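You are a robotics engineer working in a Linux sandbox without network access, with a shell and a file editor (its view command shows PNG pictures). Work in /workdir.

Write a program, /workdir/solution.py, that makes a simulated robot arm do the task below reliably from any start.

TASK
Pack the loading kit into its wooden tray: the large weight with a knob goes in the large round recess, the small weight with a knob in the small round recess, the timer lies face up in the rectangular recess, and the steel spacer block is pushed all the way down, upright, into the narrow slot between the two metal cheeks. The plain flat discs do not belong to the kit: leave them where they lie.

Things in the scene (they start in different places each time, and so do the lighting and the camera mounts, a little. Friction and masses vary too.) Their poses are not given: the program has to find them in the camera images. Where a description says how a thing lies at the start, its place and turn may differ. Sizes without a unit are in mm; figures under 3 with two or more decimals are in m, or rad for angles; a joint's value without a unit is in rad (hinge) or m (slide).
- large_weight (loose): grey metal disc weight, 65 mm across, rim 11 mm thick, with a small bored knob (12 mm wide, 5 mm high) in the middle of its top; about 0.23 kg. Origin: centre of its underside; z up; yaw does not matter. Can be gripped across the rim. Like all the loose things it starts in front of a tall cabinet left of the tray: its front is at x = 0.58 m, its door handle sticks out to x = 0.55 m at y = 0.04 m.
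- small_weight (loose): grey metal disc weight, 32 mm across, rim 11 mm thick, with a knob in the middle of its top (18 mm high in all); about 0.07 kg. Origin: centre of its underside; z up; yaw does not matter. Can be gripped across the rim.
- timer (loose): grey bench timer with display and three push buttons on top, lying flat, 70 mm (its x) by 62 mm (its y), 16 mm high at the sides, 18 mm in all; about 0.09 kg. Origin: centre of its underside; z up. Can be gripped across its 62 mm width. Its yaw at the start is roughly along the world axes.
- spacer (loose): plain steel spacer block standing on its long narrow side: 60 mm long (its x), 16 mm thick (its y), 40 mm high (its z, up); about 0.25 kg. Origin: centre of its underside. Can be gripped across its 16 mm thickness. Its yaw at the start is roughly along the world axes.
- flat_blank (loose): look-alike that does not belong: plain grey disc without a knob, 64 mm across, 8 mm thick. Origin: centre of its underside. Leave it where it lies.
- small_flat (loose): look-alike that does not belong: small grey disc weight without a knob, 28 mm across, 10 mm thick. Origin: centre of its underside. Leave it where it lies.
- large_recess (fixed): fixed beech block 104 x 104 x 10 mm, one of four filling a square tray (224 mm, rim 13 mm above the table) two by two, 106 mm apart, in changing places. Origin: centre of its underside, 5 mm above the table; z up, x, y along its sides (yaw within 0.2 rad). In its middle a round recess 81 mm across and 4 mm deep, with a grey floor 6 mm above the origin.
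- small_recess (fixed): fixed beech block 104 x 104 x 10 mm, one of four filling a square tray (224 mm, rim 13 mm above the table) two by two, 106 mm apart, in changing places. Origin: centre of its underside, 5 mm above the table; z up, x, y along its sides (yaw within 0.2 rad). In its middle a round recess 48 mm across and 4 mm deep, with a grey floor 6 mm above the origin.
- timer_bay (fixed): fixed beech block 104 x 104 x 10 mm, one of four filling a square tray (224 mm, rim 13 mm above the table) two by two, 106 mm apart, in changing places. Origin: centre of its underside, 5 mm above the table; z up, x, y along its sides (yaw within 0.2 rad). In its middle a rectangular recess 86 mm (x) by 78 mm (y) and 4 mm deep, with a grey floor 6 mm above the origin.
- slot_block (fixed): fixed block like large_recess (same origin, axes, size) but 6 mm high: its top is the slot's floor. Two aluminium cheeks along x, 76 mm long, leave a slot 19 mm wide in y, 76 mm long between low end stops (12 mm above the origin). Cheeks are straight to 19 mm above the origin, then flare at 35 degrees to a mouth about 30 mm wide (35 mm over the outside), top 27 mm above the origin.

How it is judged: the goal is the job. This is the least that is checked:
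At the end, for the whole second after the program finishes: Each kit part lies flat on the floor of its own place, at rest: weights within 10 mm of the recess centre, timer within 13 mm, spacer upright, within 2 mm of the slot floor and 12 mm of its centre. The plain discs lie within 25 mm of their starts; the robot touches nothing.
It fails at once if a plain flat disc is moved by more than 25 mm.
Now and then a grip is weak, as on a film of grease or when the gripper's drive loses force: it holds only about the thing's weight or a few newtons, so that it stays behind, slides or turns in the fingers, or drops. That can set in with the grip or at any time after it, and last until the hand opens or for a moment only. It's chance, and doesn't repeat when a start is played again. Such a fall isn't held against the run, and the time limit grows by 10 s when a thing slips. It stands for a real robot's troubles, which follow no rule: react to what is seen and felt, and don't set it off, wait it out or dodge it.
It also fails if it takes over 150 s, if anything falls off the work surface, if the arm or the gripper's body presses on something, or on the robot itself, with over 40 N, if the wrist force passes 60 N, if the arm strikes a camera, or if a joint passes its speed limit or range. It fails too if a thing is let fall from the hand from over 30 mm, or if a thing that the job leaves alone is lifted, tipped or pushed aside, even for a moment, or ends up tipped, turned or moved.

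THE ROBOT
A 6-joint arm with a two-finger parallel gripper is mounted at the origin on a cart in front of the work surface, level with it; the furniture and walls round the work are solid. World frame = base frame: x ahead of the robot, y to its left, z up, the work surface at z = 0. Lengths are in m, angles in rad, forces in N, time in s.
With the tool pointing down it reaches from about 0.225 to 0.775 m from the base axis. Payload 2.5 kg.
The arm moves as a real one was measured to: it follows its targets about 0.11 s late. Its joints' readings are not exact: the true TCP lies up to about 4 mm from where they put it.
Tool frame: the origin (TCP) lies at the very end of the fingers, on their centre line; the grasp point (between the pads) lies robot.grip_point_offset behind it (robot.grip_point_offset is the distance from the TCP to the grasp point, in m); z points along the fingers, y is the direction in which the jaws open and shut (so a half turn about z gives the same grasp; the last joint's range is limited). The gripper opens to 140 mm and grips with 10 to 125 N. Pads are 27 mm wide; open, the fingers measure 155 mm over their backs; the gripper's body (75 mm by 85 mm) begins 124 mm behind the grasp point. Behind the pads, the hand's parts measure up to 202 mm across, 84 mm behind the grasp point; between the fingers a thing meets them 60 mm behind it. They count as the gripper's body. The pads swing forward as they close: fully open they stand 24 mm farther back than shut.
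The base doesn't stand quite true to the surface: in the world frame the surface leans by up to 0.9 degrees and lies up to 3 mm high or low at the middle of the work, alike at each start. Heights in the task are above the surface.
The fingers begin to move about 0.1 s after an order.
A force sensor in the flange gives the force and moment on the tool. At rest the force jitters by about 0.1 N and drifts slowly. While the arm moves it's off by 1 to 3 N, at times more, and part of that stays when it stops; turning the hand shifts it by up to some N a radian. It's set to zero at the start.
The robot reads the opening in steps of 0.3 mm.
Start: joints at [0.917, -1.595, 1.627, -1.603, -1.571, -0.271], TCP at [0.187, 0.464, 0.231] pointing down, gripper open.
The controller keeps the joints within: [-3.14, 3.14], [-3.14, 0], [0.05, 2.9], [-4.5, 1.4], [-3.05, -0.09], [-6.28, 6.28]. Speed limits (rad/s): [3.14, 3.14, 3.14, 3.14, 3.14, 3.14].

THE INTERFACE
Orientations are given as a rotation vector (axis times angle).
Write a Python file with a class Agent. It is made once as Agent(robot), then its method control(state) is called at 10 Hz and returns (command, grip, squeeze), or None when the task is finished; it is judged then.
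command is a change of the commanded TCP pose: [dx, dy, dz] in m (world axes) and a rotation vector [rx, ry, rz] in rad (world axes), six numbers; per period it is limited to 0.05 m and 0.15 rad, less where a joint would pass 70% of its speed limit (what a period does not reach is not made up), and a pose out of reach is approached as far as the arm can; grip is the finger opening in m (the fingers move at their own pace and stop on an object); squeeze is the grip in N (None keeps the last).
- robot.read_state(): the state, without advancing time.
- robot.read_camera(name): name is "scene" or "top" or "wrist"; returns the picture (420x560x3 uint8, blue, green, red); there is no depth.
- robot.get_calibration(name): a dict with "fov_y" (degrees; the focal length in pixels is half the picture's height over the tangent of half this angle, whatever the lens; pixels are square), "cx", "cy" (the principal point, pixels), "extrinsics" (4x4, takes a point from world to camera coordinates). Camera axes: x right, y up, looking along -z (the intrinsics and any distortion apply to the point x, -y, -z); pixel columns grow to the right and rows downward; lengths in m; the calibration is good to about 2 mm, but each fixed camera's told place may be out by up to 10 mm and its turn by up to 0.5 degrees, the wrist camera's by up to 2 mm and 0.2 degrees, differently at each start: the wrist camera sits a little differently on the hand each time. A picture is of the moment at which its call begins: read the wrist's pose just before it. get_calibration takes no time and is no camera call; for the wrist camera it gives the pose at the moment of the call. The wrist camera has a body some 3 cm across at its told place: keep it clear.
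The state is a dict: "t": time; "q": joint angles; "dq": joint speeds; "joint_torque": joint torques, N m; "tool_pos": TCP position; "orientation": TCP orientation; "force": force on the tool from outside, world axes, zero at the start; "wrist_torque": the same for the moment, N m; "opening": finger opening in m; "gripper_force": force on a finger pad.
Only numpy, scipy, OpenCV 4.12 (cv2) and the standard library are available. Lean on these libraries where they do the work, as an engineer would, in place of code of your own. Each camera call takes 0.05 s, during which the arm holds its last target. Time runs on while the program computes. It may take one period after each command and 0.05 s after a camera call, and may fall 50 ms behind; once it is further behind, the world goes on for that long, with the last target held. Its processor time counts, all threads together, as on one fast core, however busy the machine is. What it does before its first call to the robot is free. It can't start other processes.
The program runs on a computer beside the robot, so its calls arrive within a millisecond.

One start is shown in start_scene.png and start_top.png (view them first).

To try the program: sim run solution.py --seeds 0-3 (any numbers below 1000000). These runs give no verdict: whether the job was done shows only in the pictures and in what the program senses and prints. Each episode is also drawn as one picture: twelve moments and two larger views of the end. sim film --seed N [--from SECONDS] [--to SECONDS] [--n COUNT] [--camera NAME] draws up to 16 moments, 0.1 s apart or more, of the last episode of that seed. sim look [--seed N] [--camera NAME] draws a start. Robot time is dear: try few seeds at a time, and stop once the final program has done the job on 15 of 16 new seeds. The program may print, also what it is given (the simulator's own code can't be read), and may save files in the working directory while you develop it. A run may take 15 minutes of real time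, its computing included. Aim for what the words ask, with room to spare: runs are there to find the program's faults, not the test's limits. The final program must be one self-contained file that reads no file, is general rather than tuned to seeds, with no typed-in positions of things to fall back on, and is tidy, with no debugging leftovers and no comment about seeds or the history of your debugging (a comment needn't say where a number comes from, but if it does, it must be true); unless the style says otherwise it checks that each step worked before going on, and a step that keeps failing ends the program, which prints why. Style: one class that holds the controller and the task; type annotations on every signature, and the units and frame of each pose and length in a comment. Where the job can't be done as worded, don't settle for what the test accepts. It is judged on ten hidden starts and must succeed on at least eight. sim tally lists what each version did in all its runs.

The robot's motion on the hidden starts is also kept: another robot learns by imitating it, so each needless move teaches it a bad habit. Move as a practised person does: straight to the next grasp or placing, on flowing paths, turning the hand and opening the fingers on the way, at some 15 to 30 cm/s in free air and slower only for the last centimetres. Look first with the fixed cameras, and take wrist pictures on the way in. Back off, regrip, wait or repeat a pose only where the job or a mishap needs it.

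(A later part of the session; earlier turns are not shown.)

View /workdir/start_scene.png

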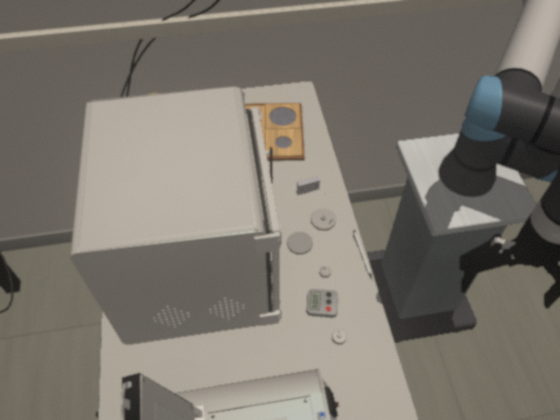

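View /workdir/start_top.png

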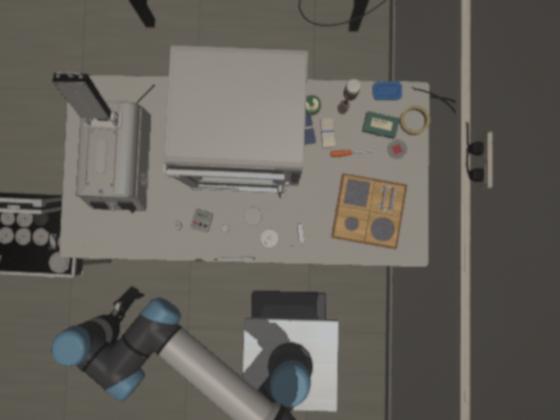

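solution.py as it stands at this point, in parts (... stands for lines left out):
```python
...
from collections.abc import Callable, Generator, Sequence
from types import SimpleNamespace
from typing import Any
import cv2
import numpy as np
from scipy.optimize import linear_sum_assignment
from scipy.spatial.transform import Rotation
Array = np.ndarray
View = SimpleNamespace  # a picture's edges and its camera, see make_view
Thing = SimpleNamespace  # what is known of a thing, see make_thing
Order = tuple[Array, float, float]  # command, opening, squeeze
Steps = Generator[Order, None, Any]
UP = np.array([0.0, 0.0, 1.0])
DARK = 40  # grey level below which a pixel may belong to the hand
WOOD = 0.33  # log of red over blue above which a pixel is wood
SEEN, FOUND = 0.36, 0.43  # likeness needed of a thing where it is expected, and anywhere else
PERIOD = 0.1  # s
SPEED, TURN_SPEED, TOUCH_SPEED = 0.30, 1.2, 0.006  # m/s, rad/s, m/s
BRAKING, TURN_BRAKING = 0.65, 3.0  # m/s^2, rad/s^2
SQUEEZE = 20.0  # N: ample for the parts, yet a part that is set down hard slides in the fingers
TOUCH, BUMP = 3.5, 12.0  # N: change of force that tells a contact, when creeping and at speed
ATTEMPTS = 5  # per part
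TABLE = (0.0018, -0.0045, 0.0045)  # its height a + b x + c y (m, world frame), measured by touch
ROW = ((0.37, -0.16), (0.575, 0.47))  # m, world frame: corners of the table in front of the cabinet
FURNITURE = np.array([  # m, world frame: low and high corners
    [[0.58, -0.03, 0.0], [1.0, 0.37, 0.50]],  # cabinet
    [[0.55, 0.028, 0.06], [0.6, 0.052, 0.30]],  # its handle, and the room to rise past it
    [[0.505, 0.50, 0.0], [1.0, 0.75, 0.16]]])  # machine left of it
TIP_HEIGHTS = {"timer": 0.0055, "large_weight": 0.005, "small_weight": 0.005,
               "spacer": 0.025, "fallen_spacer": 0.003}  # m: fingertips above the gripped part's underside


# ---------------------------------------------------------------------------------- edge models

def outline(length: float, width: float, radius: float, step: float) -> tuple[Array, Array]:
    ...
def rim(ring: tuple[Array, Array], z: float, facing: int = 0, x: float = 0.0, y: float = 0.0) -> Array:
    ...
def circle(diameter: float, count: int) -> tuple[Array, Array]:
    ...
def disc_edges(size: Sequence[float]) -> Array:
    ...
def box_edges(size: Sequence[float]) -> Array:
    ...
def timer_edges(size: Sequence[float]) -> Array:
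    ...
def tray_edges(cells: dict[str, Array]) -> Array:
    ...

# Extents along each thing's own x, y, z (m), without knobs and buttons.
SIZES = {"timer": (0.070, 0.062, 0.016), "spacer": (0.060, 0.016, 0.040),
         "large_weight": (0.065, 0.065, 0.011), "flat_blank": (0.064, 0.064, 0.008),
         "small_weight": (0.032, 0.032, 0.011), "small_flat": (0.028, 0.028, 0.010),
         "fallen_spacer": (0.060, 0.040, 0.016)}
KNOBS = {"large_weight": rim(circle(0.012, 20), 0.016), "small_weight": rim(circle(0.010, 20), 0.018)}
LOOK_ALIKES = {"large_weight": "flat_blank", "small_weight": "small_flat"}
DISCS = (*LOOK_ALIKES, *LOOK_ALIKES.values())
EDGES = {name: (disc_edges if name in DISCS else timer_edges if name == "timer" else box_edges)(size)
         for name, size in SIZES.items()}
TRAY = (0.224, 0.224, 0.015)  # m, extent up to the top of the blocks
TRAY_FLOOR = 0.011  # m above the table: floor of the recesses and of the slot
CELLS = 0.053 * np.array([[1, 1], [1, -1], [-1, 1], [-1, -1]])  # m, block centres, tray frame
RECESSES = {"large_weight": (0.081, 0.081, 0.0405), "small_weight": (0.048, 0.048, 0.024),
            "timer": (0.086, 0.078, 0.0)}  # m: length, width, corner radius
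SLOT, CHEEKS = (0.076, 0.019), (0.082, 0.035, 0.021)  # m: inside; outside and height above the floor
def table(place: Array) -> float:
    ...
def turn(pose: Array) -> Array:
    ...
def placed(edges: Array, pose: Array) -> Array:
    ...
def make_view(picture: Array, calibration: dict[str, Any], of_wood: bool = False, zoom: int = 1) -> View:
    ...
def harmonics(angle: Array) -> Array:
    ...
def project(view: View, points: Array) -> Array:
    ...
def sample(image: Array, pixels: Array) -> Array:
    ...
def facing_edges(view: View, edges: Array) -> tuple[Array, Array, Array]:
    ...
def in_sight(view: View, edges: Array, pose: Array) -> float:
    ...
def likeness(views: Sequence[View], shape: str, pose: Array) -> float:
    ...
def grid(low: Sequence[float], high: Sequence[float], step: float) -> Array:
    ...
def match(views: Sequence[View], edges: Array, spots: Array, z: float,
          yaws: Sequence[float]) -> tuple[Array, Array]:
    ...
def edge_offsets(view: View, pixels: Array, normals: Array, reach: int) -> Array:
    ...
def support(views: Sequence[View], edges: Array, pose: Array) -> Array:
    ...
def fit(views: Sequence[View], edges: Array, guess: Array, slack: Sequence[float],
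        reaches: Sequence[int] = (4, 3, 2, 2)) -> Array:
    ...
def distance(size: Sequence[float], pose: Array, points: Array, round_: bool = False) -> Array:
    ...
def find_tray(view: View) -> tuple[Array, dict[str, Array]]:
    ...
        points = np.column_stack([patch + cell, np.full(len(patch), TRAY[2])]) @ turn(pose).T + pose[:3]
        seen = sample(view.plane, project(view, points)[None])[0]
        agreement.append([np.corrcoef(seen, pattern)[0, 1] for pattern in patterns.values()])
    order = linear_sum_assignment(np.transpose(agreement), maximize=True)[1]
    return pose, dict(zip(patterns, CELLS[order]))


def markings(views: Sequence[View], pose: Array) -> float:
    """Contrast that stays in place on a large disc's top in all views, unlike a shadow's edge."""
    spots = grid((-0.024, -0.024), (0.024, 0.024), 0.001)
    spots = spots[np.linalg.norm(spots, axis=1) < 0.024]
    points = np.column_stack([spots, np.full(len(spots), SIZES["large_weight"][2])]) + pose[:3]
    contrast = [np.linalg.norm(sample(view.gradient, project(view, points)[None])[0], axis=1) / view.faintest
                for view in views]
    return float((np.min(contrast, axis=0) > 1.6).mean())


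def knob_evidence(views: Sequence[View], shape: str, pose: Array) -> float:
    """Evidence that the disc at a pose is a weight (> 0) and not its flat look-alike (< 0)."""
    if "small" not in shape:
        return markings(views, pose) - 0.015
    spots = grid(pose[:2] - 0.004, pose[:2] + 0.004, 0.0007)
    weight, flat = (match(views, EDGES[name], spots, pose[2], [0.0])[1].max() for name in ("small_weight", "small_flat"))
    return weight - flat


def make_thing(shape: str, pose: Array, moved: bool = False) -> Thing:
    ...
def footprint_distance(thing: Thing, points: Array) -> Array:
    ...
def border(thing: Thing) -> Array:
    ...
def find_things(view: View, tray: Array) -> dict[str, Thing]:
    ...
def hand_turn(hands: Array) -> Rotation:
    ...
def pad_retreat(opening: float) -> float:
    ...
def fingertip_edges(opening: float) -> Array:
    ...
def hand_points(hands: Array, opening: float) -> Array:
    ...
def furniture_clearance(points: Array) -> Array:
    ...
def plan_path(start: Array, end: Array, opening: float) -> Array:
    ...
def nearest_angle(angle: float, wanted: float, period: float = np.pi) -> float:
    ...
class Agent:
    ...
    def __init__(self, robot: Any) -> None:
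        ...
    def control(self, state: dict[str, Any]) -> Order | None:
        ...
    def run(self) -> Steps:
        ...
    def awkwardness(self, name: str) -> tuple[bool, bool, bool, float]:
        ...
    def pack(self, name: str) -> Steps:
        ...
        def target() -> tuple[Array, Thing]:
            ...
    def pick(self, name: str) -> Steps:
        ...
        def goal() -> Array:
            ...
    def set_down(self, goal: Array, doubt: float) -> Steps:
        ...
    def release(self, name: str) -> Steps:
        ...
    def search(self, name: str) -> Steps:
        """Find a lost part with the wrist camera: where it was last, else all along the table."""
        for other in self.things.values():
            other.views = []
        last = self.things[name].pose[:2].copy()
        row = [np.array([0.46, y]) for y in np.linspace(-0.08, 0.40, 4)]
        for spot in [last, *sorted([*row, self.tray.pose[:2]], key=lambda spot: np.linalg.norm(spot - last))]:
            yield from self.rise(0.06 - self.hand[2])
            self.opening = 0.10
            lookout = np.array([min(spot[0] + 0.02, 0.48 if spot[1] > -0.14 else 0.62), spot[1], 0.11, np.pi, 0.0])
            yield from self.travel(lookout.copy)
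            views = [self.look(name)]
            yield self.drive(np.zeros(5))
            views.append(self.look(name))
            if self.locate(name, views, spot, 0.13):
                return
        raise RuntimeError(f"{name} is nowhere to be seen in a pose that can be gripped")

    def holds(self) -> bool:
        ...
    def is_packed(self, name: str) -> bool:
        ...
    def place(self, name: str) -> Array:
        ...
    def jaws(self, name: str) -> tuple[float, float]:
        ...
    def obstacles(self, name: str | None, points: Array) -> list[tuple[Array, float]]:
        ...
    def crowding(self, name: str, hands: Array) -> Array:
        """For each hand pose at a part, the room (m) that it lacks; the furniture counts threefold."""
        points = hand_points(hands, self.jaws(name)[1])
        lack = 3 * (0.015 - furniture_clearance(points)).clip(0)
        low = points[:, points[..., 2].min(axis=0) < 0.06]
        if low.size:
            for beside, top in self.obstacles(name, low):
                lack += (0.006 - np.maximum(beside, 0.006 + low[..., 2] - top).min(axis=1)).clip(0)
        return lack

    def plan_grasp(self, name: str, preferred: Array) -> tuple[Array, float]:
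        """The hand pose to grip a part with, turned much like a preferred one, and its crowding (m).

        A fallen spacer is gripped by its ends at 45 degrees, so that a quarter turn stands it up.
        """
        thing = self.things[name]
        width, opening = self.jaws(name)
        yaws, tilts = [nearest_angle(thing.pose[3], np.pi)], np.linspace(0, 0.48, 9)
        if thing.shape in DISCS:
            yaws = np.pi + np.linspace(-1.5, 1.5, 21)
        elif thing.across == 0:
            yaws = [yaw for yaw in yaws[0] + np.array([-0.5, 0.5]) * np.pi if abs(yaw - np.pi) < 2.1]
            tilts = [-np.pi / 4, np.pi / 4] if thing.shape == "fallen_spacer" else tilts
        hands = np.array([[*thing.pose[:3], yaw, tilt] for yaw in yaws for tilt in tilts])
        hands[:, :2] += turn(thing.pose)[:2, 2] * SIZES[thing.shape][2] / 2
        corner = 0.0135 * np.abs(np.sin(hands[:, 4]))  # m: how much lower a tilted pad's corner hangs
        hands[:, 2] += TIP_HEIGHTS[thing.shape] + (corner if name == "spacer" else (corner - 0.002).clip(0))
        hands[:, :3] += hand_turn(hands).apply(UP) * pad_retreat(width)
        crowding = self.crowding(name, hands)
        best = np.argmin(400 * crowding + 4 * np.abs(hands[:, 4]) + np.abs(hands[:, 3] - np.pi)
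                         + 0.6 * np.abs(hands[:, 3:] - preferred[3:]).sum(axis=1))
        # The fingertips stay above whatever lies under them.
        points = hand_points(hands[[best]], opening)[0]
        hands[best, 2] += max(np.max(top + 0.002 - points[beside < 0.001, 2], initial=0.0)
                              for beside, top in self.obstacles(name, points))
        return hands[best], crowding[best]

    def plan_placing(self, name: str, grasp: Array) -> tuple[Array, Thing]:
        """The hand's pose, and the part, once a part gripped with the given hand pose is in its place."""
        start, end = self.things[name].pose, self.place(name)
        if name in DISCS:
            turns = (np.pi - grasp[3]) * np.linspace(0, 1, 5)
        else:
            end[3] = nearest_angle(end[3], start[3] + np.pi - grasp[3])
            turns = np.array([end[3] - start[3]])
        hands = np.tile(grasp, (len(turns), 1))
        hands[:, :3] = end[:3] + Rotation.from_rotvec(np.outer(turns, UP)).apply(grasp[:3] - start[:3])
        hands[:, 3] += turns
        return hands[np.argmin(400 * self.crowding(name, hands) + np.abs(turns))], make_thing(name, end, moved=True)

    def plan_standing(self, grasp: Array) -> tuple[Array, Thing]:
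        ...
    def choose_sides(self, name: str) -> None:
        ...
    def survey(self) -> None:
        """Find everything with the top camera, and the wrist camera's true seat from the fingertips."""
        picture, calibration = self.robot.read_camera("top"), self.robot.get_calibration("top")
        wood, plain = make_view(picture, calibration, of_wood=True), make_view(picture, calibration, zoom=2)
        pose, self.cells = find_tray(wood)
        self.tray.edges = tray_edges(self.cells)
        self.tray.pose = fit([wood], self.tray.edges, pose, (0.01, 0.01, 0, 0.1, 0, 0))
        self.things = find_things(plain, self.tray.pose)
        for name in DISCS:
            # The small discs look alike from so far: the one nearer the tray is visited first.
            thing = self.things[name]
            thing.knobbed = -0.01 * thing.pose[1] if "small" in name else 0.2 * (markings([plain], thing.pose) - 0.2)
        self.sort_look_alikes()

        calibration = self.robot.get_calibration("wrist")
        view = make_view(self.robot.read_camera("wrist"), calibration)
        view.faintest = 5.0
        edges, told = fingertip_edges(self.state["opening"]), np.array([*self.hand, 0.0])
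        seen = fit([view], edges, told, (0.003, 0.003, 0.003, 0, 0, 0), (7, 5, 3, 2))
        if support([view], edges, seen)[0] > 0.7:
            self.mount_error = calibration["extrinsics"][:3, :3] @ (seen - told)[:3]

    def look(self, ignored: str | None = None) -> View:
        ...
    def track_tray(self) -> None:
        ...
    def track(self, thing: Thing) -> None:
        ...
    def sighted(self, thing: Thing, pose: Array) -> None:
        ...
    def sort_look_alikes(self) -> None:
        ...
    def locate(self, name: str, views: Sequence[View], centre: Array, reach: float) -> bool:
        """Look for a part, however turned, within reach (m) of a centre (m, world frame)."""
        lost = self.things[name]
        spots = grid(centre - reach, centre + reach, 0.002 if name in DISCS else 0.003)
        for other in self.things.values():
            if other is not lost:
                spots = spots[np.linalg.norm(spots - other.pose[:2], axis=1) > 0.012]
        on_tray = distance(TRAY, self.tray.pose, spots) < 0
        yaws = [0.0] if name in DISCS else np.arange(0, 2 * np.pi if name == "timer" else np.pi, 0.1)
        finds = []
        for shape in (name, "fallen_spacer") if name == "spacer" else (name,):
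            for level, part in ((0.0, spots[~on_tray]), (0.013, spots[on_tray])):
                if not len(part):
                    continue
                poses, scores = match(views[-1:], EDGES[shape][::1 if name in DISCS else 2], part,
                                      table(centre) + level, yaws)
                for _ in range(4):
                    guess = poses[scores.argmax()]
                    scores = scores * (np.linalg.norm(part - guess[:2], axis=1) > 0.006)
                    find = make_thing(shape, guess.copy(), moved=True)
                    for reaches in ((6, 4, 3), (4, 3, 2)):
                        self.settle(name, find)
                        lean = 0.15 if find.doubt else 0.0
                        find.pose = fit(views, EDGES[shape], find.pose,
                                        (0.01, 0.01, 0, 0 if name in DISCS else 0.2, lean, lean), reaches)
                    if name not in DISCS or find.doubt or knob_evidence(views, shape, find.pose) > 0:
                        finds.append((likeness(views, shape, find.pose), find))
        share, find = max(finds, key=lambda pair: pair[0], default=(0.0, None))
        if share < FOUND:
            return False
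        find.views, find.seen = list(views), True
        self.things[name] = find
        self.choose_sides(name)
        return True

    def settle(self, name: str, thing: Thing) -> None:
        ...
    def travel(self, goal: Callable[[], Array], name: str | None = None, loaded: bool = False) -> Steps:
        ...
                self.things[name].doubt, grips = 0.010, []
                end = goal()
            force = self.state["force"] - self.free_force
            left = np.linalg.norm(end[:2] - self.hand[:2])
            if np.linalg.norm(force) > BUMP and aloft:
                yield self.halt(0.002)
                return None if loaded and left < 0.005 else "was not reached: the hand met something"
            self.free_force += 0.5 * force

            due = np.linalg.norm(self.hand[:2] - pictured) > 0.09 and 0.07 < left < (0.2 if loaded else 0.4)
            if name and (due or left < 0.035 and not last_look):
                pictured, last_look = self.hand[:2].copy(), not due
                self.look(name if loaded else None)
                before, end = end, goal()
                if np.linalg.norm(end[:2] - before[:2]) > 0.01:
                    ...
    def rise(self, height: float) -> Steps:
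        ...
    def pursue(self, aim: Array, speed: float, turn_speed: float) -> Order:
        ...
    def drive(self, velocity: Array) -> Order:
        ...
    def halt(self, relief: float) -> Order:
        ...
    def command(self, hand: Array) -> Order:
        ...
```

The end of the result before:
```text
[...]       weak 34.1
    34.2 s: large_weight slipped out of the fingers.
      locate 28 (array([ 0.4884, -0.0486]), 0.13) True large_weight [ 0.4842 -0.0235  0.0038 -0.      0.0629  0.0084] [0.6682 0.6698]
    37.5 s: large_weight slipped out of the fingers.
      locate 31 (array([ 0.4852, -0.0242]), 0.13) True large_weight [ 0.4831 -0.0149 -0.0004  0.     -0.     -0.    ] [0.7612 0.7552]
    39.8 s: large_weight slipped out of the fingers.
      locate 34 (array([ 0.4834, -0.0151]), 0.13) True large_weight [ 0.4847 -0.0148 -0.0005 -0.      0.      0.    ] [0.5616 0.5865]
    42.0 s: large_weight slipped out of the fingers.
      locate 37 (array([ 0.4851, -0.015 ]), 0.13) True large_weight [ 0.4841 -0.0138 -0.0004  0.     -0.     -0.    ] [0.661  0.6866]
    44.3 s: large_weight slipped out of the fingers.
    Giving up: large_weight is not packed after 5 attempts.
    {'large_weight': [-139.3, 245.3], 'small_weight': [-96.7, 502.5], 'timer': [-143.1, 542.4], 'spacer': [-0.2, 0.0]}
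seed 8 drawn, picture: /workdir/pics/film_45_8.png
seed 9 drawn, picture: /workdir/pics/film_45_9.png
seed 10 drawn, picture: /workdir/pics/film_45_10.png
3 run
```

```bash
cd /workdir; awk '$1>38.8 && $1<40.2' d/r_0.4854.txt | grep -v '^ ';awk '$1>2.9 && $1<3.8' d/r_0.4854.txt | grep -v '^ '; awk '$1>17.8 && $1<19.7' d/r_0.5006.txt | grep -v '^ '; awk '$1>18.3 && $1<21.4' d/r_0.4973.txt | grep -v '^ ';  python3 -c "
import pickle,cv2,numpy as np
L=lambda k:pickle.load(open(f'd/r_0.{k}.pkl','rb'))[0]
cv2.imwrite('w.png',np.vstack([np.hstack([L(k)[i][3] for i in r]) for k,r in ((4854,(28,31,37)),(5006,(17,21,-2)),(4973,(6,21,-2)))]))"; sim film --seed 10 --from 38.9 --to 40 --n 12 --camera wrist
```

View /workdir/w.png

```text
38.88 pack/pick/travel   [ 0.4831 -0.0149  0.045   2.9916  0.    ] z0.0841 F[0.  0.3 0.7] 1.8 o80.0 g0.0 c0.00
38.98 pack/pick/travel   [ 0.4831 -0.0149  0.0292  2.9916  0.    ] z0.0648 F[-0.5  1.  -0.4] 0.4 o80.0 g0.0 c0.00
39.08 pack/pick/travel   [ 0.4831 -0.0149  0.0174  2.9916  0.    ] z0.0459 F[ 0.1 -0.5  0.2] 1.2 o80.0 g0.0 c0.00
39.18 pack/pick/travel   [ 0.4831 -0.0149  0.0094  2.9916  0.    ] z0.0302 F[-0.1 -0.3 -0.4] 0.1 o80.0 g0.0 c0.00
39.28 pack/pick/travel   [ 0.4831 -0.0149  0.0054  2.9916  0.    ] z0.0183 F[-0.4 -0.2 -0.4] -0.4 o80.0 g0.0 c0.00
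39.38 pack/pick/travel   [ 0.4831 -0.0149  0.0053  2.9916  0.    ] z0.0103 F[ 0.5  0.4 -0.1] -0.2 o80.0 g0.0 c0.00
39.48 pack/pick          [ 0.4831 -0.0149  0.0053  2.9916  0.    ] z0.0063 F[ 0.1  0.  -0.2] -0.5 o80.0 g0.0 c0.00
39.58 pack/pick          [ 0.4831 -0.0149  0.0053  2.9916  0.    ] z0.0054 F[-0.2 -0.6 -0. ] -0.3 o80.0 g0.0 c0.00
39.68 pack/travel        [ 0.4831 -0.0149  0.0138  2.9916  0.    ] z0.0056 F[-1.8 -4.9 10.7] 21.2 o58.0 g10.3 c0.00
39.78 search/rise        [ 0.4831 -0.0149  0.0307  2.9916  0.    ] z0.0075 F[  2.1   4.7 -12.6] -2.2 o49.2 g0.0 c0.00
39.88 search/rise        [ 0.4831 -0.0149  0.0507  2.9916  0.    ] z0.0154 F[  1.4   3.5 -12.2] -1.7 o49.2 g0.0 c0.00
39.98 search/rise        [ 0.4831 -0.0149  0.0707  2.9916  0.    ] z0.0311 F[  1.2   4.3 -12.1] -1.6 o49.2 g0.0 c0.00
40.08 search/travel      [ 0.48   -0.0151  0.0863  3.0306  0.    ] z0.0504 F[ 0.9  1.9 -5.2] 0.1 o49.2 g0.0 c0.00
40.18 search/travel      [ 0.48   -0.0151  0.0981  3.0986  0.    ] z0.0696 F[ 0.7  1.2 -1.8] 1.8 o49.2 g0.0 c0.00
2.96 pack/pick          [0.4982 0.401  0.0264 3.0607 0.    ] z0.0282 F[ 0.1 -0.   0.2] 0.1 o30.8 g0.0 c0.00
3.06 pack/pick          [0.4982 0.401  0.0264 3.0607 0.    ] z0.0266 F[-0.6 -0.2  0.3] 0.2 o30.8 g0.0 c0.00
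3.16 pack/travel        [0.4982 0.401  0.0348 3.0607 0.    ] z0.0266 F[ 0.3 -0.4  0.3] 0.5 o14.9 g20.7 c0.00
3.26 pack/travel        [0.4982 0.401  0.0517 3.0607 0.    ] z0.0277 F[-0.6  0.2 -1.9] -3.7 o14.9 g20.3 c0.00
3.36 pack/travel        [0.4974 0.3926 0.0655 3.0407 0.    ] z0.0360 F[-0.1 -0.  -1.5] -4.8 o14.9 g19.4 c0.00
3.46 search/travel      [0.4911 0.3906 0.0823 3.0597 0.    ] z0.0509 F[0.4 0.5 1.4] -0.6 o0.7 g0.0 c0.00
3.56 search/travel      [0.4828 0.3969 0.0952 3.1164 0.    ] z0.0658 F[ 0.3 -0.4 -0.3] -2.6 o0.0 g0.0 c0.00
3.66 search/travel      [0.48   0.3994 0.1041 3.1416 0.    ] z0.0814 F[-0.  -0.8  1.5] 0.6 o22.4 g0.0 c0.00
3.76 search/travel      [0.48   0.3994 0.1092 3.1416 0.    ] z0.0943 F[0.2 0.2 1.7] 2.5 o47.5 g0.0 c0.00
17.90 pack/pick/travel   [ 0.5546 -0.2879  0.0187  3.1416  0.    ] z0.0260 F[-0.2  0.  -0.1] -0.9 o80.0 g0.0 c0.00
18.00 pack/pick          [ 0.5546 -0.2879  0.0181  3.1416  0.    ] z0.0207 F[0.4 0.1 0.2] -0.4 o80.0 g0.0 c0.00
18.10 pack/pick          [ 0.5546 -0.2879  0.0175  3.1416  0.    ] z0.0189 F[-0.3  0.1  0.2] -0.4 o80.0 g0.0 c0.00
18.20 pack/pick          [ 0.5546 -0.2879  0.0169  3.1416  0.    ] z0.0181 F[0.1 0.2 0.4] -0.2 o80.0 g0.0 c0.00
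18.30 pack/pick          [ 0.5546 -0.2879  0.0163  3.1416  0.    ] z0.0175 F[0.  0.2 0.6] 0.0 o80.0 g0.0 c0.00
18.40 pack/pick          [ 0.5546 -0.2879  0.0157  3.1416  0.    ] z0.0169 F[ 0.2 -0.   0.5] -0.1 o80.0 g0.0 c0.00
18.50 pack/pick          [ 0.5546 -0.2879  0.0151  3.1416  0.    ] z0.0163 F[-0.   0.2  0.1] -0.5 o80.0 g0.0 c0.00
18.60 pack/pick          [ 0.5546 -0.2879  0.0145  3.1416  0.    ] z0.0157 F[0.4 0.4 0.2] -0.4 o80.0 g0.0 c0.00
18.70 pack/pick          [ 0.5546 -0.2879  0.0139  3.1416  0.    ] z0.0151 F[ 0.3  0.3 -0.2] -0.8 o80.0 g0.0 c0.00
18.80 pack/pick          [ 0.5546 -0.2879  0.0133  3.1416  0.    ] z0.0145 F[0.3 0.3 0.3] -0.3 o80.0 g0.0 c0.00
18.90 pack/pick          [ 0.5546 -0.2879  0.0127  3.1416  0.    ] z0.0139 F[-0.   0.6  0.6] -0.0 o80.0 g0.0 c0.00
19.00 pack/pick          [ 0.5546 -0.2879  0.0127  3.1416  0.    ] z0.0133 F[0.1 0.2 0.4] -0.2 o80.0 g0.0 c0.00
19.10 pack/pick          [ 0.5546 -0.2879  0.0127  3.1416  0.    ] z0.0128 F[-0.3 -0.6  0.5] -0.1 o80.0 g0.0 c0.00
19.20 pack/travel        [ 0.5546 -0.2879  0.0212  3.1416  0.    ] z0.0128 F[-1.6  4.   7.8] 15.0 o58.3 g18.8 c0.03
19.35 search/rise        [ 0.5546 -0.2879  0.0381  3.1416  0.    ] z0.0153 F[ 2.7 -1.7 -2.2] 5.0 o50.2 g10.0 c0.00
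19.45 search/rise        [ 0.5546 -0.2879  0.0581  3.1416  0.    ] z0.0228 F[ 1.8 -3.3 -8.3] -1.1 o49.2 g0.0 c0.00
19.55 search/rise        [ 0.5546 -0.2879  0.0781  3.1416  0.    ] z0.0385 F[ 0.6 -4.2 -8.8] -1.6 o49.2 g0.0 c0.00
19.65 search/travel      [ 0.5631 -0.2879  0.092   3.1416  0.    ] z0.0578 F[ 0.7 -2.4 -4.2] -1.1 o49.2 g0.0 c0.00
18.39 pack/pick/travel   [ 0.4626 -0.0713  0.0215  3.1416  0.    ] z0.0517 F[-0.3  0.3  0.1] 0.7 o47.1 g0.0 c0.00
18.49 pack/pick/travel   [ 0.4626 -0.0713  0.0116  3.1416  0.    ] z0.0361 F[-0.6 -0.   0.2] 0.9 o47.1 g0.0 c0.00
18.59 pack/pick/travel   [ 0.4626 -0.0713  0.0055  3.1416  0.    ] z0.0225 F[ 0.3  0.2 -0.5] -0.3 o47.1 g0.0 c0.00
18.69 pack/pick/travel   [ 0.4626 -0.0713  0.0039  3.1416  0.    ] z0.0125 F[ 0.2 -0.1 -0.6] -1.0 o47.1 g0.0 c0.00
18.79 pack/pick          [ 0.4626 -0.0713  0.0039  3.1416  0.    ] z0.0065 F[-0.1 -0.1 -0.1] -0.5 o47.1 g0.0 c0.00
18.89 pack/pick          [ 0.4626 -0.0713  0.0039  3.1416  0.    ] z0.0043 F[-0.4  0.7  0.5] 0.0 o47.1 g0.0 c0.00
18.99 pack/travel        [ 0.4626 -0.0713  0.0123  3.1416  0.    ] z0.0040 F[-0.3  0.2  1.4] 2.5 o29.8 g19.4 c0.00
19.09 pack/travel        [ 0.4626 -0.0713  0.0282  3.1416  0.    ] z0.0054 F[-0.3 -0.1 -1.4] -1.8 o29.8 g19.6 c0.00
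19.19 pack/travel        [ 0.4636 -0.0797  0.0401  3.1416  0.    ] z0.0137 F[ 0.1  0.3 -0.7] -1.9 o29.8 g19.6 c0.00
19.29 pack/travel        [ 0.4657 -0.0964  0.0482  3.1416  0.    ] z0.0273 F[0.5 0.4 0.4] -0.4 o29.8 g19.6 c0.00
19.39 pack/travel        [ 0.4688 -0.1216  0.0523  3.1416  0.    ] z0.0391 F[0.3 0.4 0.8] 0.8 o29.8 g19.6 c0.00
19.49 pack/travel        [ 0.4715 -0.1431  0.0525  3.1416  0.    ] z0.0472 F[-0.2  1.  -0.3] -0.6 o29.8 g19.6 c0.00
19.59 pack/travel        [ 0.4734 -0.1582  0.0525  3.1416  0.    ] z0.0515 F[-0.3 -0.3 -0.1] -0.4 o29.8 g19.6 c0.03
19.74 pack/travel        [ 0.4744 -0.1669  0.044   3.1416  0.    ] z0.0523 F[-0.2 -0.4 -0.1] -0.6 o29.8 g19.6 c0.00
19.84 pack/travel        [ 0.4746 -0.1684  0.0322  3.1416  0.    ] z0.0508 F[-0.2 -0.7  0.6] 0.8 o29.8 g19.6 c0.00
19.94 pack/travel        [ 0.4746 -0.1684  0.0244  3.1416  0.    ] z0.0432 F[ 0.2 -0.6 -0.2] -0.3 o29.8 g19.6 c0.00
20.04 pack/set_down/set_down [ 0.4746 -0.1684  0.0194  3.1416  0.    ] z0.0329 F[-0.   0.2 -0.2] -0.5 o29.8 g19.6 c0.00
20.14 pack/set_down/set_down [ 0.4746 -0.1684  0.0173  3.1416  0.    ] z0.0250 F[ 0.  -0.1 -0.6] -0.9 o29.8 g19.6 c0.00
20.24 pack/set_down/set_down [ 0.4746 -0.1684  0.0164  3.1416  0.    ] z0.0201 F[ 1.  -0.7 -1.1] -1.3 o29.8 g19.6 c0.00
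20.34 pack/set_down/set_down [ 0.4746 -0.1684  0.0158  3.1416  0.    ] z0.0175 F[ 0.3 -1.1 -0.2] -0.4 o29.8 g19.6 c0.00
20.44 pack/set_down/set_down [ 0.4746 -0.1684  0.0152  3.1416  0.    ] z0.0164 F[-0.4 -0.7 -0.6] -0.9 o29.8 g19.6 c0.00
20.54 pack/set_down/set_down [ 0.4746 -0.1684  0.0146  3.1416  0.    ] z0.0158 F[ 0.2 -1.1 -0.2] -0.5 o29.8 g19.6 c0.00
20.64 pack/set_down/set_down [ 0.4746 -0.1684  0.014   3.1416  0.    ] z0.0152 F[ 0.  -0.7 -0.6] -0.8 o29.8 g19.6 c0.00
20.74 pack/set_down/set_down [ 0.4746 -0.1684  0.0134  3.1416  0.    ] z0.0146 F[-0.2 -0.3 -0.7] -1.0 o29.8 g19.6 c0.00
20.84 pack/set_down/set_down [ 0.4747 -0.1684  0.0143  3.1416  0.    ] z0.0141 F[-0.5  0.2  4. ] 3.7 o29.8 g19.8 c0.00
20.94 pack/release       [ 0.4747 -0.1684  0.0143  3.1416  0.    ] z0.0140 F[-0.4  0.9  4.9] 4.6 o29.8 g19.9 c0.00
21.04 pack/release       [ 0.4747 -0.1684  0.0143  3.1416  0.    ] z0.0142 F[-0.5 -0.3  1.1] 0.8 o29.8 g19.7 c0.00
21.14 pack/rise          [ 0.4747 -0.1684  0.0227  3.1416  0.    ] z0.0143 F[ 0.2 -0.7  0.5] 0.3 o46.8 g0.0 c0.00
21.24 pack/rise          [ 0.4747 -0.1684  0.0396  3.1416  0.    ] z0.0159 F[ 0.7 -0.5 -0.6] -0.9 o47.1 g0.0 c0.00
21.34 pack/rise          [ 0.4747 -0.1684  0.0596  3.1416  0.    ] z0.0243 F[-0.4  0.9 -1.4] -1.7 o47.1 g0.0 c0.00
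picture: /workdir/pics/part_0_10.png
```

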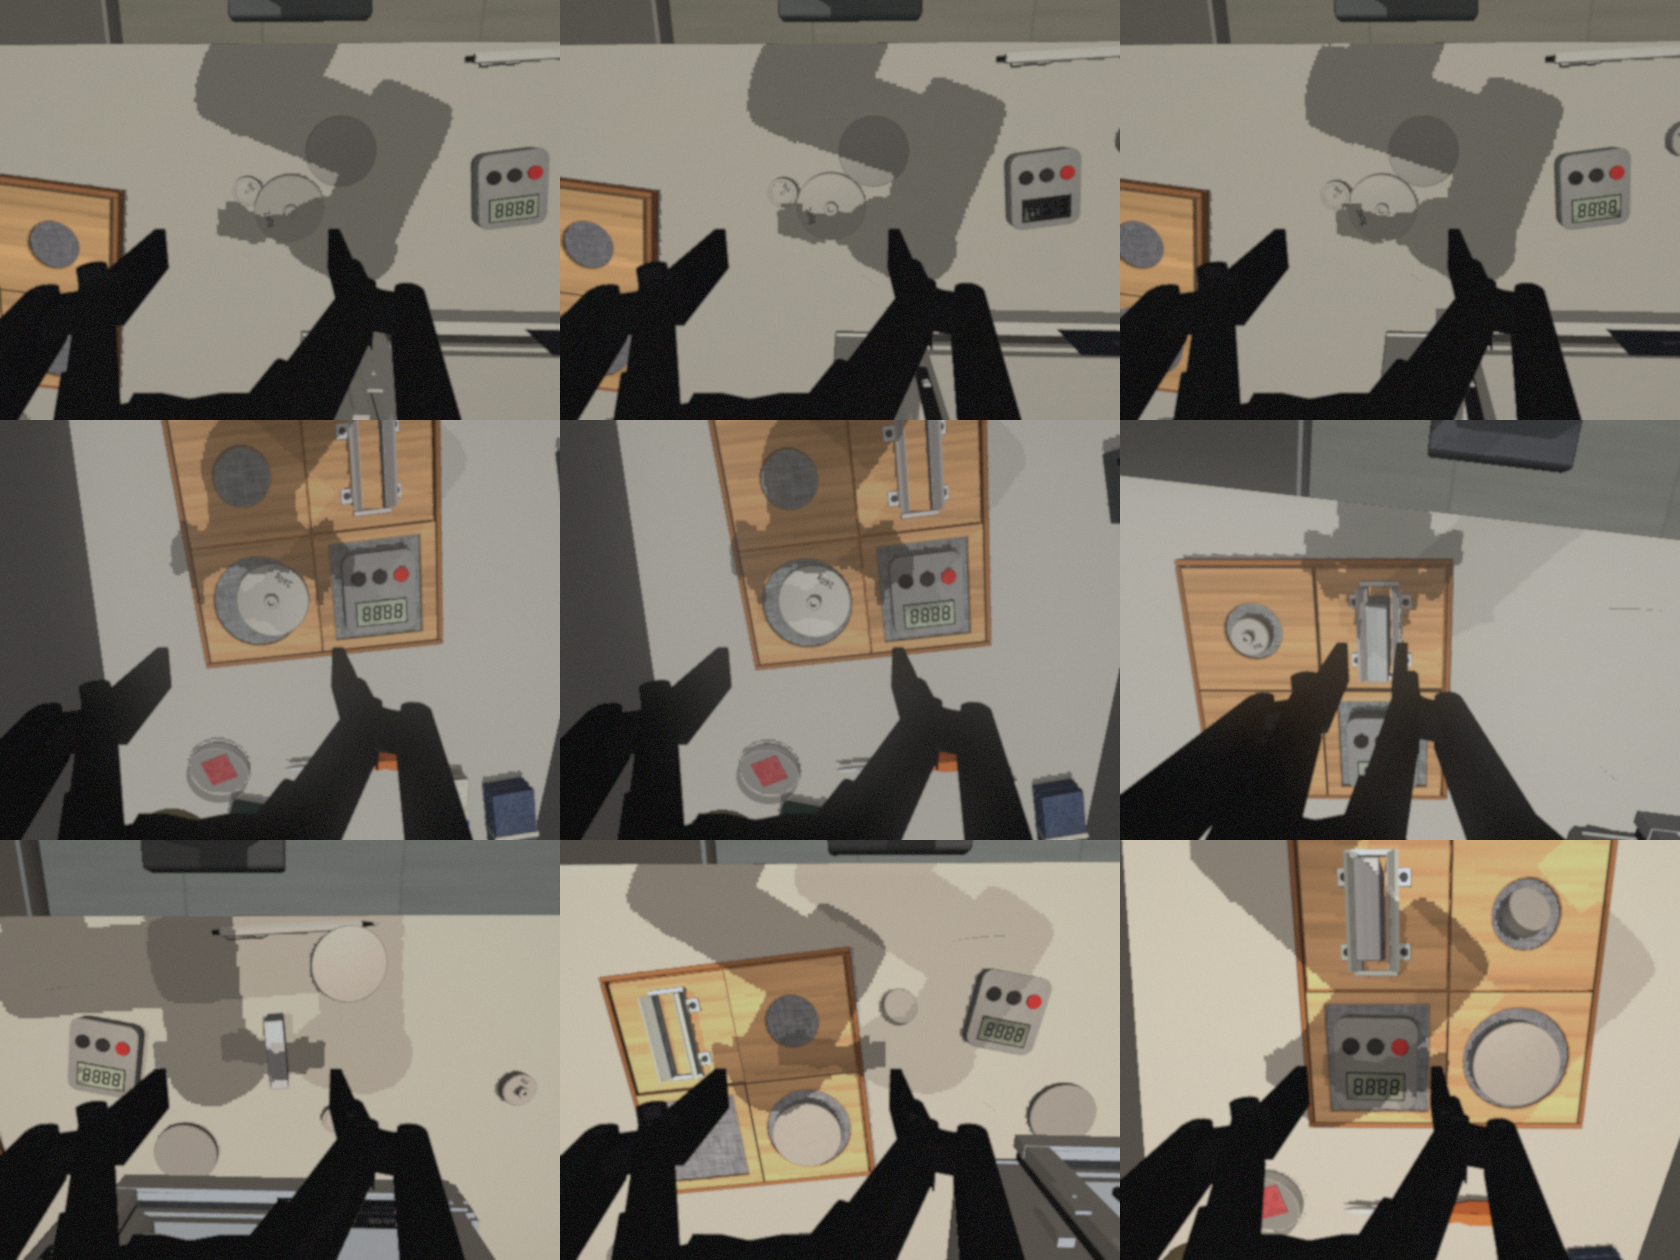

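```bash
cd /workdir; cat ed.py - > e7.py <<'E'
rep('"timer": 0.0055, "large_weight": 0.005, "small_weight": 0.005','"timer": 0.004, "large_weight": 0.003, "small_weight": 0.003')
rep("(corner - 0.002).clip(0))\n","""(corner - 0.001).clip(0))
        if name in DISCS:  # a disc touches a pad along one line only: bring that near the low corner
            hands[:, :2] -= hand_turn(hands).apply([1, 0, 0])[:, :2] * np.minimum(2 * corner, 0.006)[:, None]
""")
rep("np.maximum(beside, 0.006 + low[..., 2] - top).min(axis=1)","np.where(low[..., 2] < top + 0.002, beside, 1).min(axis=1)")
rep("top + 0.002 - points[beside","top + 0.0007 - points[beside")
rep("400 * crowding","800 * crowding")
rep('''        return hands[np.argmin(400 * self.crowding(name, hands) + np.abs(turns))], make_thing(name, end, moved=True)''','''        best = np.argmin(400 * self.crowding(name, hands + [0, 0, 0.005, 0, 0]) + np.abs(turns))
        return hands[best], make_thing(name, end, moved=True)''')
rep("        crowding = self.crowding(name, hands)\n","        crowding = self.crowding(name, hands + [0, 0, thing.doubt, 0, 0])\n")
rep("            self.free_force += 0.5 * force\n","            self.free_force += 0.5 * force.clip(-3, 3) * aloft\n")
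between("KNOBS = ","LOOK_ALIKES =","")
between("def markings(","    contrast = [",'''def markings(views: Sequence[View], shape: str, pose: Array) -> float:
    """The share of a disc's top that shows contrast in every view, as a moving shadow's edge does not."""
    diameter, _, height = SIZES[shape]
    spots = grid((-diameter / 2,) * 2, (diameter / 2,) * 2, 0.001)
    spots = spots[np.linalg.norm(spots, axis=1) < 0.36 * diameter]
    points = np.insert(spots, 2, height, axis=1) @ turn(pose).T + pose[:3]
''')
rep('''    if "small" not in shape:
        return markings(views, pose) - 0.015
''','''    marked = markings(views, shape, pose) - 0.025
    if "small" not in shape or marked < 0:
        return marked
''')
rep("and not its flat look-alike (< 0)","the right way up, and not a flat disc (< 0)")
rep('''            thing.knobbed = -0.01 * thing.pose[1] if "small" in name else 0.2 * (markings([plain], thing.pose) - 0.2)
''','''            thing.knobbed = (-0.01 * thing.pose[1] if "small" in name
                             else 0.2 * markings([plain], name, thing.pose) - 0.07)
''')
rep("name not in DISCS or find.doubt or knob","name not in DISCS or knob")
between("            yield from self.rise(0.06","            if self.locate",'''            yield from self.rise(0.06 - self.hand[2])
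            self.opening, views = 0.10, []
            for side, height in ((0.0, 0.12), (0.025, 0.09)):  # m: two lookouts, to tell things from shadows
                y = spot[1] - np.copysign(side, spot[1] - 0.2)
                lookout = np.array([np.clip(spot[0] + 0.02 - side, 0.4, 0.48 if y > -0.14 else 0.62), y, height, np.pi, 0])
                yield from self.travel(lookout.copy)
                views.append(self.look(name))
''')
rep("is nowhere to be seen in a pose that can be gripped","is nowhere to be seen the right way up")
save()
E
python3 e7.py; sim run dev.py --seeds 11-18
```

```text
seed 11: ran (29.49 s, 0.74 s of it while the program computed)
  peaks (forces smoothed over 0.04 s; joint_speed as a share of its limit): {'wrist_N': 7.89, 'joint_speed': 0.52}
  printed:
    log 0.5019
      weak 6.6
      t6.8 w61.7 touch-1.4 Fmax[0.8 1.6 5.6] hand[ 0.48 -0.21  0.01  2.95  0.  ] d(0.0,)
      t14.6 w29.5 touch-0.4 Fmax[1.5 2.1 6.1] hand[ 0.46 -0.32  0.01  3.14  0.  ] d(0.0,)
      t20.1 w60.3 touch0.4 Fmax[2.4 1.  7.4] hand[ 0.58 -0.23  0.01  3.14  0.  ] d(0.0,)
    21.7 s: spacer was not seen where it was expected.
      locate 25 (array([ 0.4299, -0.0712]), 0.13) True spacer [ 0.4301 -0.0725 -0.0005  0.1412  0.      0.    ] [0.7069 0.8232]
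      t27.2 w14.9 touch-0.6 Fmax[0.7 1.6 4.1] hand[ 0.56 -0.34  0.03  2.96  0.  ] d(0.0,)
    All four parts were seen in their places.
    {'large_weight': [1.1, 0.5], 'small_weight': [-0.7, 0.9], 'timer': [-1.4, 0.4], 'spacer': [-0.2, -0.3]}
seed 12: ran (31.89 s, 0.49 s of it while the program computed)
  peaks (forces smoothed over 0.04 s; joint_speed as a share of its limit): {'wrist_N': 8.51, 'joint_speed': 0.55}
  printed:
    log 0.4956
      t7.5 w60.3 touch-0.4 Fmax[1.2 1.3 6.3] hand[ 0.59 -0.29  0.01  3.14  0.  ] d(0.0,)
      t15.6 w14.9 touch-0.3 Fmax[2.  1.4 6.5] hand[ 0.6  -0.18  0.03  3.02  0.  ] d(0.0,)
      weak 19.2
      t23.6 w30.2 touch0.3 Fmax[0.9 0.9 3.9] hand[ 0.5  -0.17  0.01  3.14  0.  ] d(0.01,)
      t29.6 w61.0 touch-0.6 Fmax[2.8 1.9 7.2] hand[ 0.48 -0.28  0.01  3.01  0.  ] d(0.0,)
    All four parts were seen in their places.
    {'large_weight': [4.6, -0.5], 'small_weight': [0.5, 0.1], 'timer': [0.1, -0.3], 'spacer': [0.1, -0.3]}
seed 13: ran (23.77 s, 0.52 s of it while the program computed)
  peaks (forces smoothed over 0.04 s; joint_speed as a share of its limit): {'wrist_N': 8.58, 'joint_speed': 0.52}
  printed:
    log 0.4862
      t7.3 w61.0 touch-0.9 Fmax[1.5 1.1 7. ] hand[ 0.44 -0.36  0.01  3.14  0.  ] d(0.0,)
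      t14.3 w14.9 touch-0.6 Fmax[0.9 1.1 4.6] hand[ 0.45 -0.25  0.03  3.05  0.06] d(0.0,)
      t21.4 w61.0 touch-4.1 Fmax[0.8 1.  3.7] hand[ 0.56 -0.26  0.01  3.05  0.  ] d(0.0,)
    Giving up: the fingers do not open.
    {'large_weight': [-1.0, 2.6], 'small_weight': [-78.9, 311.1], 'timer': [-120.9, 396.5], 'spacer': [-0.0, 0.2]}
seed 14: ran (27.96 s, 0.51 s of it while the program computed)
  peaks (forces smoothed over 0.04 s; joint_speed as a share of its limit): {'wrist_N': 6.68, 'joint_speed': 0.52}
  printed:
    log 0.5052
      t7.5 w14.9 touch-1.0 Fmax[1.  1.3 5.6] hand[ 0.51 -0.36  0.03  3.29  0.  ] d(0.0,)
      t13.8 w60.3 touch-0.2 Fmax[1.4 1.5 5.2] hand[ 0.6  -0.24  0.01  3.14  0.  ] d(0.0,)
      t20.5 w29.5 touch-0.7 Fmax[2.5 1.6 5.1] hand[ 0.61 -0.34  0.01  3.14  0.06] d(0.0,)
      t25.7 w61.0 touch-0.3 Fmax[1.9 0.8 5.2] hand[ 0.49 -0.25  0.01  3.29  0.  ] d(0.0,)
    All four parts were seen in their places.
    {'large_weight': [-0.6, -1.6], 'small_weight': [-0.3, -0.4], 'timer': [0.7, 0.1], 'spacer': [1.2, -0.1]}
seed 15: ran (27.96 s, 0.66 s of it while the program computed)
  peaks (forces smoothed over 0.04 s; joint_speed as a share of its limit): {'wrist_N': 35.74, 'joint_speed': 0.5}
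  printed:
    2.3 s: spacer was not seen where it was expected.
    log 0.4896
      locate 6 (array([0.3945, 0.3028]), 0.13) True spacer [ 0.3934  0.3048  0.0014  2.995  -0.      0.    ] [0.6824 0.6585]
      t9.1 w14.9 touch-0.8 Fmax[ 7.3 15.8 46.7] hand[ 0.45 -0.24  0.03  2.97  0.  ] d(0.0,)
      t15.6 w60.3 touch0.4 Fmax[2.6 1.6 7.2] hand[ 0.47 -0.14  0.01  3.14  0.06] d(0.0,)
      t20.7 w61.0 touch-0.1 Fmax[0.7 1.  5.3] hand[ 0.57 -0.16  0.01  2.96  0.  ] d(0.0,)
      t25.7 w29.5 touch-0.1 Fmax[2.  0.9 6. ] hand[ 0.55 -0.26  0.01  3.14  0.  ] d(0.0,)
    All four parts were seen in their places.
    {'large_weight': [0.8, 2.1], 'small_weight': [1.7, -0.2], 'timer': [0.9, 1.0], 'spacer': [0.3, -1.1]}
seed 16: ran (28.29 s, 0.39 s of it while the program computed)
  peaks (forces smoothed over 0.04 s; joint_speed as a share of its limit): {'wrist_N': 9.41, 'joint_speed': 0.57}
  printed:
    log 0.4805
      t6.8 w61.0 touch-0.9 Fmax[1.  0.9 3.9] hand[ 0.47 -0.38  0.01  3.08  0.  ] d(0.0,)
      t13.7 w28.8 touch-0.1 Fmax[ 1.9  2.2 10.2] hand[ 0.48 -0.27  0.01  3.14  0.  ] d(0.0,)
      t20.1 w14.9 touch-0.6 Fmax[0.6 1.  5.3] hand[ 0.58 -0.28  0.03  3.08  0.  ] d(0.0,)
      t26.0 w60.3 touch-0.6 Fmax[1.3 1.  5.5] hand[ 0.58 -0.38  0.01  3.14  0.  ] d(0.0,)
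    All four parts were seen in their places.
    {'large_weight': [1.7, 0.5], 'small_weight': [0.4, 1.2], 'timer': [-0.6, 0.3], 'spacer': [0.1, 0.2]}
seed 17: ran (30.29 s, 0.39 s of it while the program computed)
  peaks (forces smoothed over 0.04 s; joint_speed as a share of its limit): {'wrist_N': 8.58, 'joint_speed': 0.53}
  printed:
    log 0.4692
      t7.1 w61.0 touch-0.9 Fmax[0.7 0.7 4.2] hand[ 0.5  -0.34  0.01  3.09  0.  ] d(0.0,)
      t14.9 w29.5 touch0.1 Fmax[2.7 2.7 8.2] hand[ 0.5  -0.24  0.01  3.14  0.  ] d(0.0,)
      t21.5 w60.3 touch-0.3 Fmax[1.1 1.2 5.7] hand[ 0.61 -0.24  0.01  3.14  0.  ] d(0.0,)
      t28.0 w14.9 touch-0.8 Fmax[1.4 0.8 6.2] hand[ 0.6  -0.35  0.03  3.09  0.12] d(0.0,)
    All four parts were seen in their places.
    {'large_weight': [1.8, -0.8], 'small_weight': [-0.2, 0.2], 'timer': [-0.2, 0.3], 'spacer': [-0.2, -0.4]}
seed 18: ran (28.18 s, 0.43 s of it while the program computed)
  peaks (forces smoothed over 0.04 s; joint_speed as a share of its limit): {'wrist_N': 11.56, 'joint_speed': 0.52}
  printed:
    log 0.4967
      t7.1 w61.0 touch-0.7 Fmax[1.2 1.2 7. ] hand[ 0.57 -0.3   0.01  2.98  0.  ] d(0.0,)
      t14.7 w29.5 touch0.0 Fmax[3.  1.6 9.8] hand[ 0.48 -0.18  0.01  3.14  0.  ] d(0.0,)
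      t20.4 w60.7 touch-0.1 Fmax[1.3 1.3 5.5] hand[ 0.59 -0.2   0.01  3.14  0.06] d(0.0,)
      t25.9 w14.9 touch-0.7 Fmax[ 1.4  2.8 11.8] hand[ 0.46 -0.28  0.03  2.98 -0.  ] d(0.0,)
    All four parts were seen in their places.
    {'large_weight': [0.1, -0.0], 'small_weight': [-0.5, 0.2], 'timer': [-0.1, -1.3], 'spacer': [1.0, 0.3]}
seed 11 drawn, picture: /workdir/pics/film_53_11.png
seed 12 drawn, picture: /workdir/pics/film_53_12.png
seed 13 drawn, picture: /workdir/pics/film_53_13.png
seed 14 drawn, picture: /workdir/pics/film_53_14.png
seed 15 drawn, picture: /workdir/pics/film_53_15.png
seed 16 drawn, picture: /workdir/pics/film_53_16.png
seed 17 drawn, picture: /workdir/pics/film_53_17.png
seed 18 drawn, picture: /workdir/pics/film_53_18.png
8 run
```

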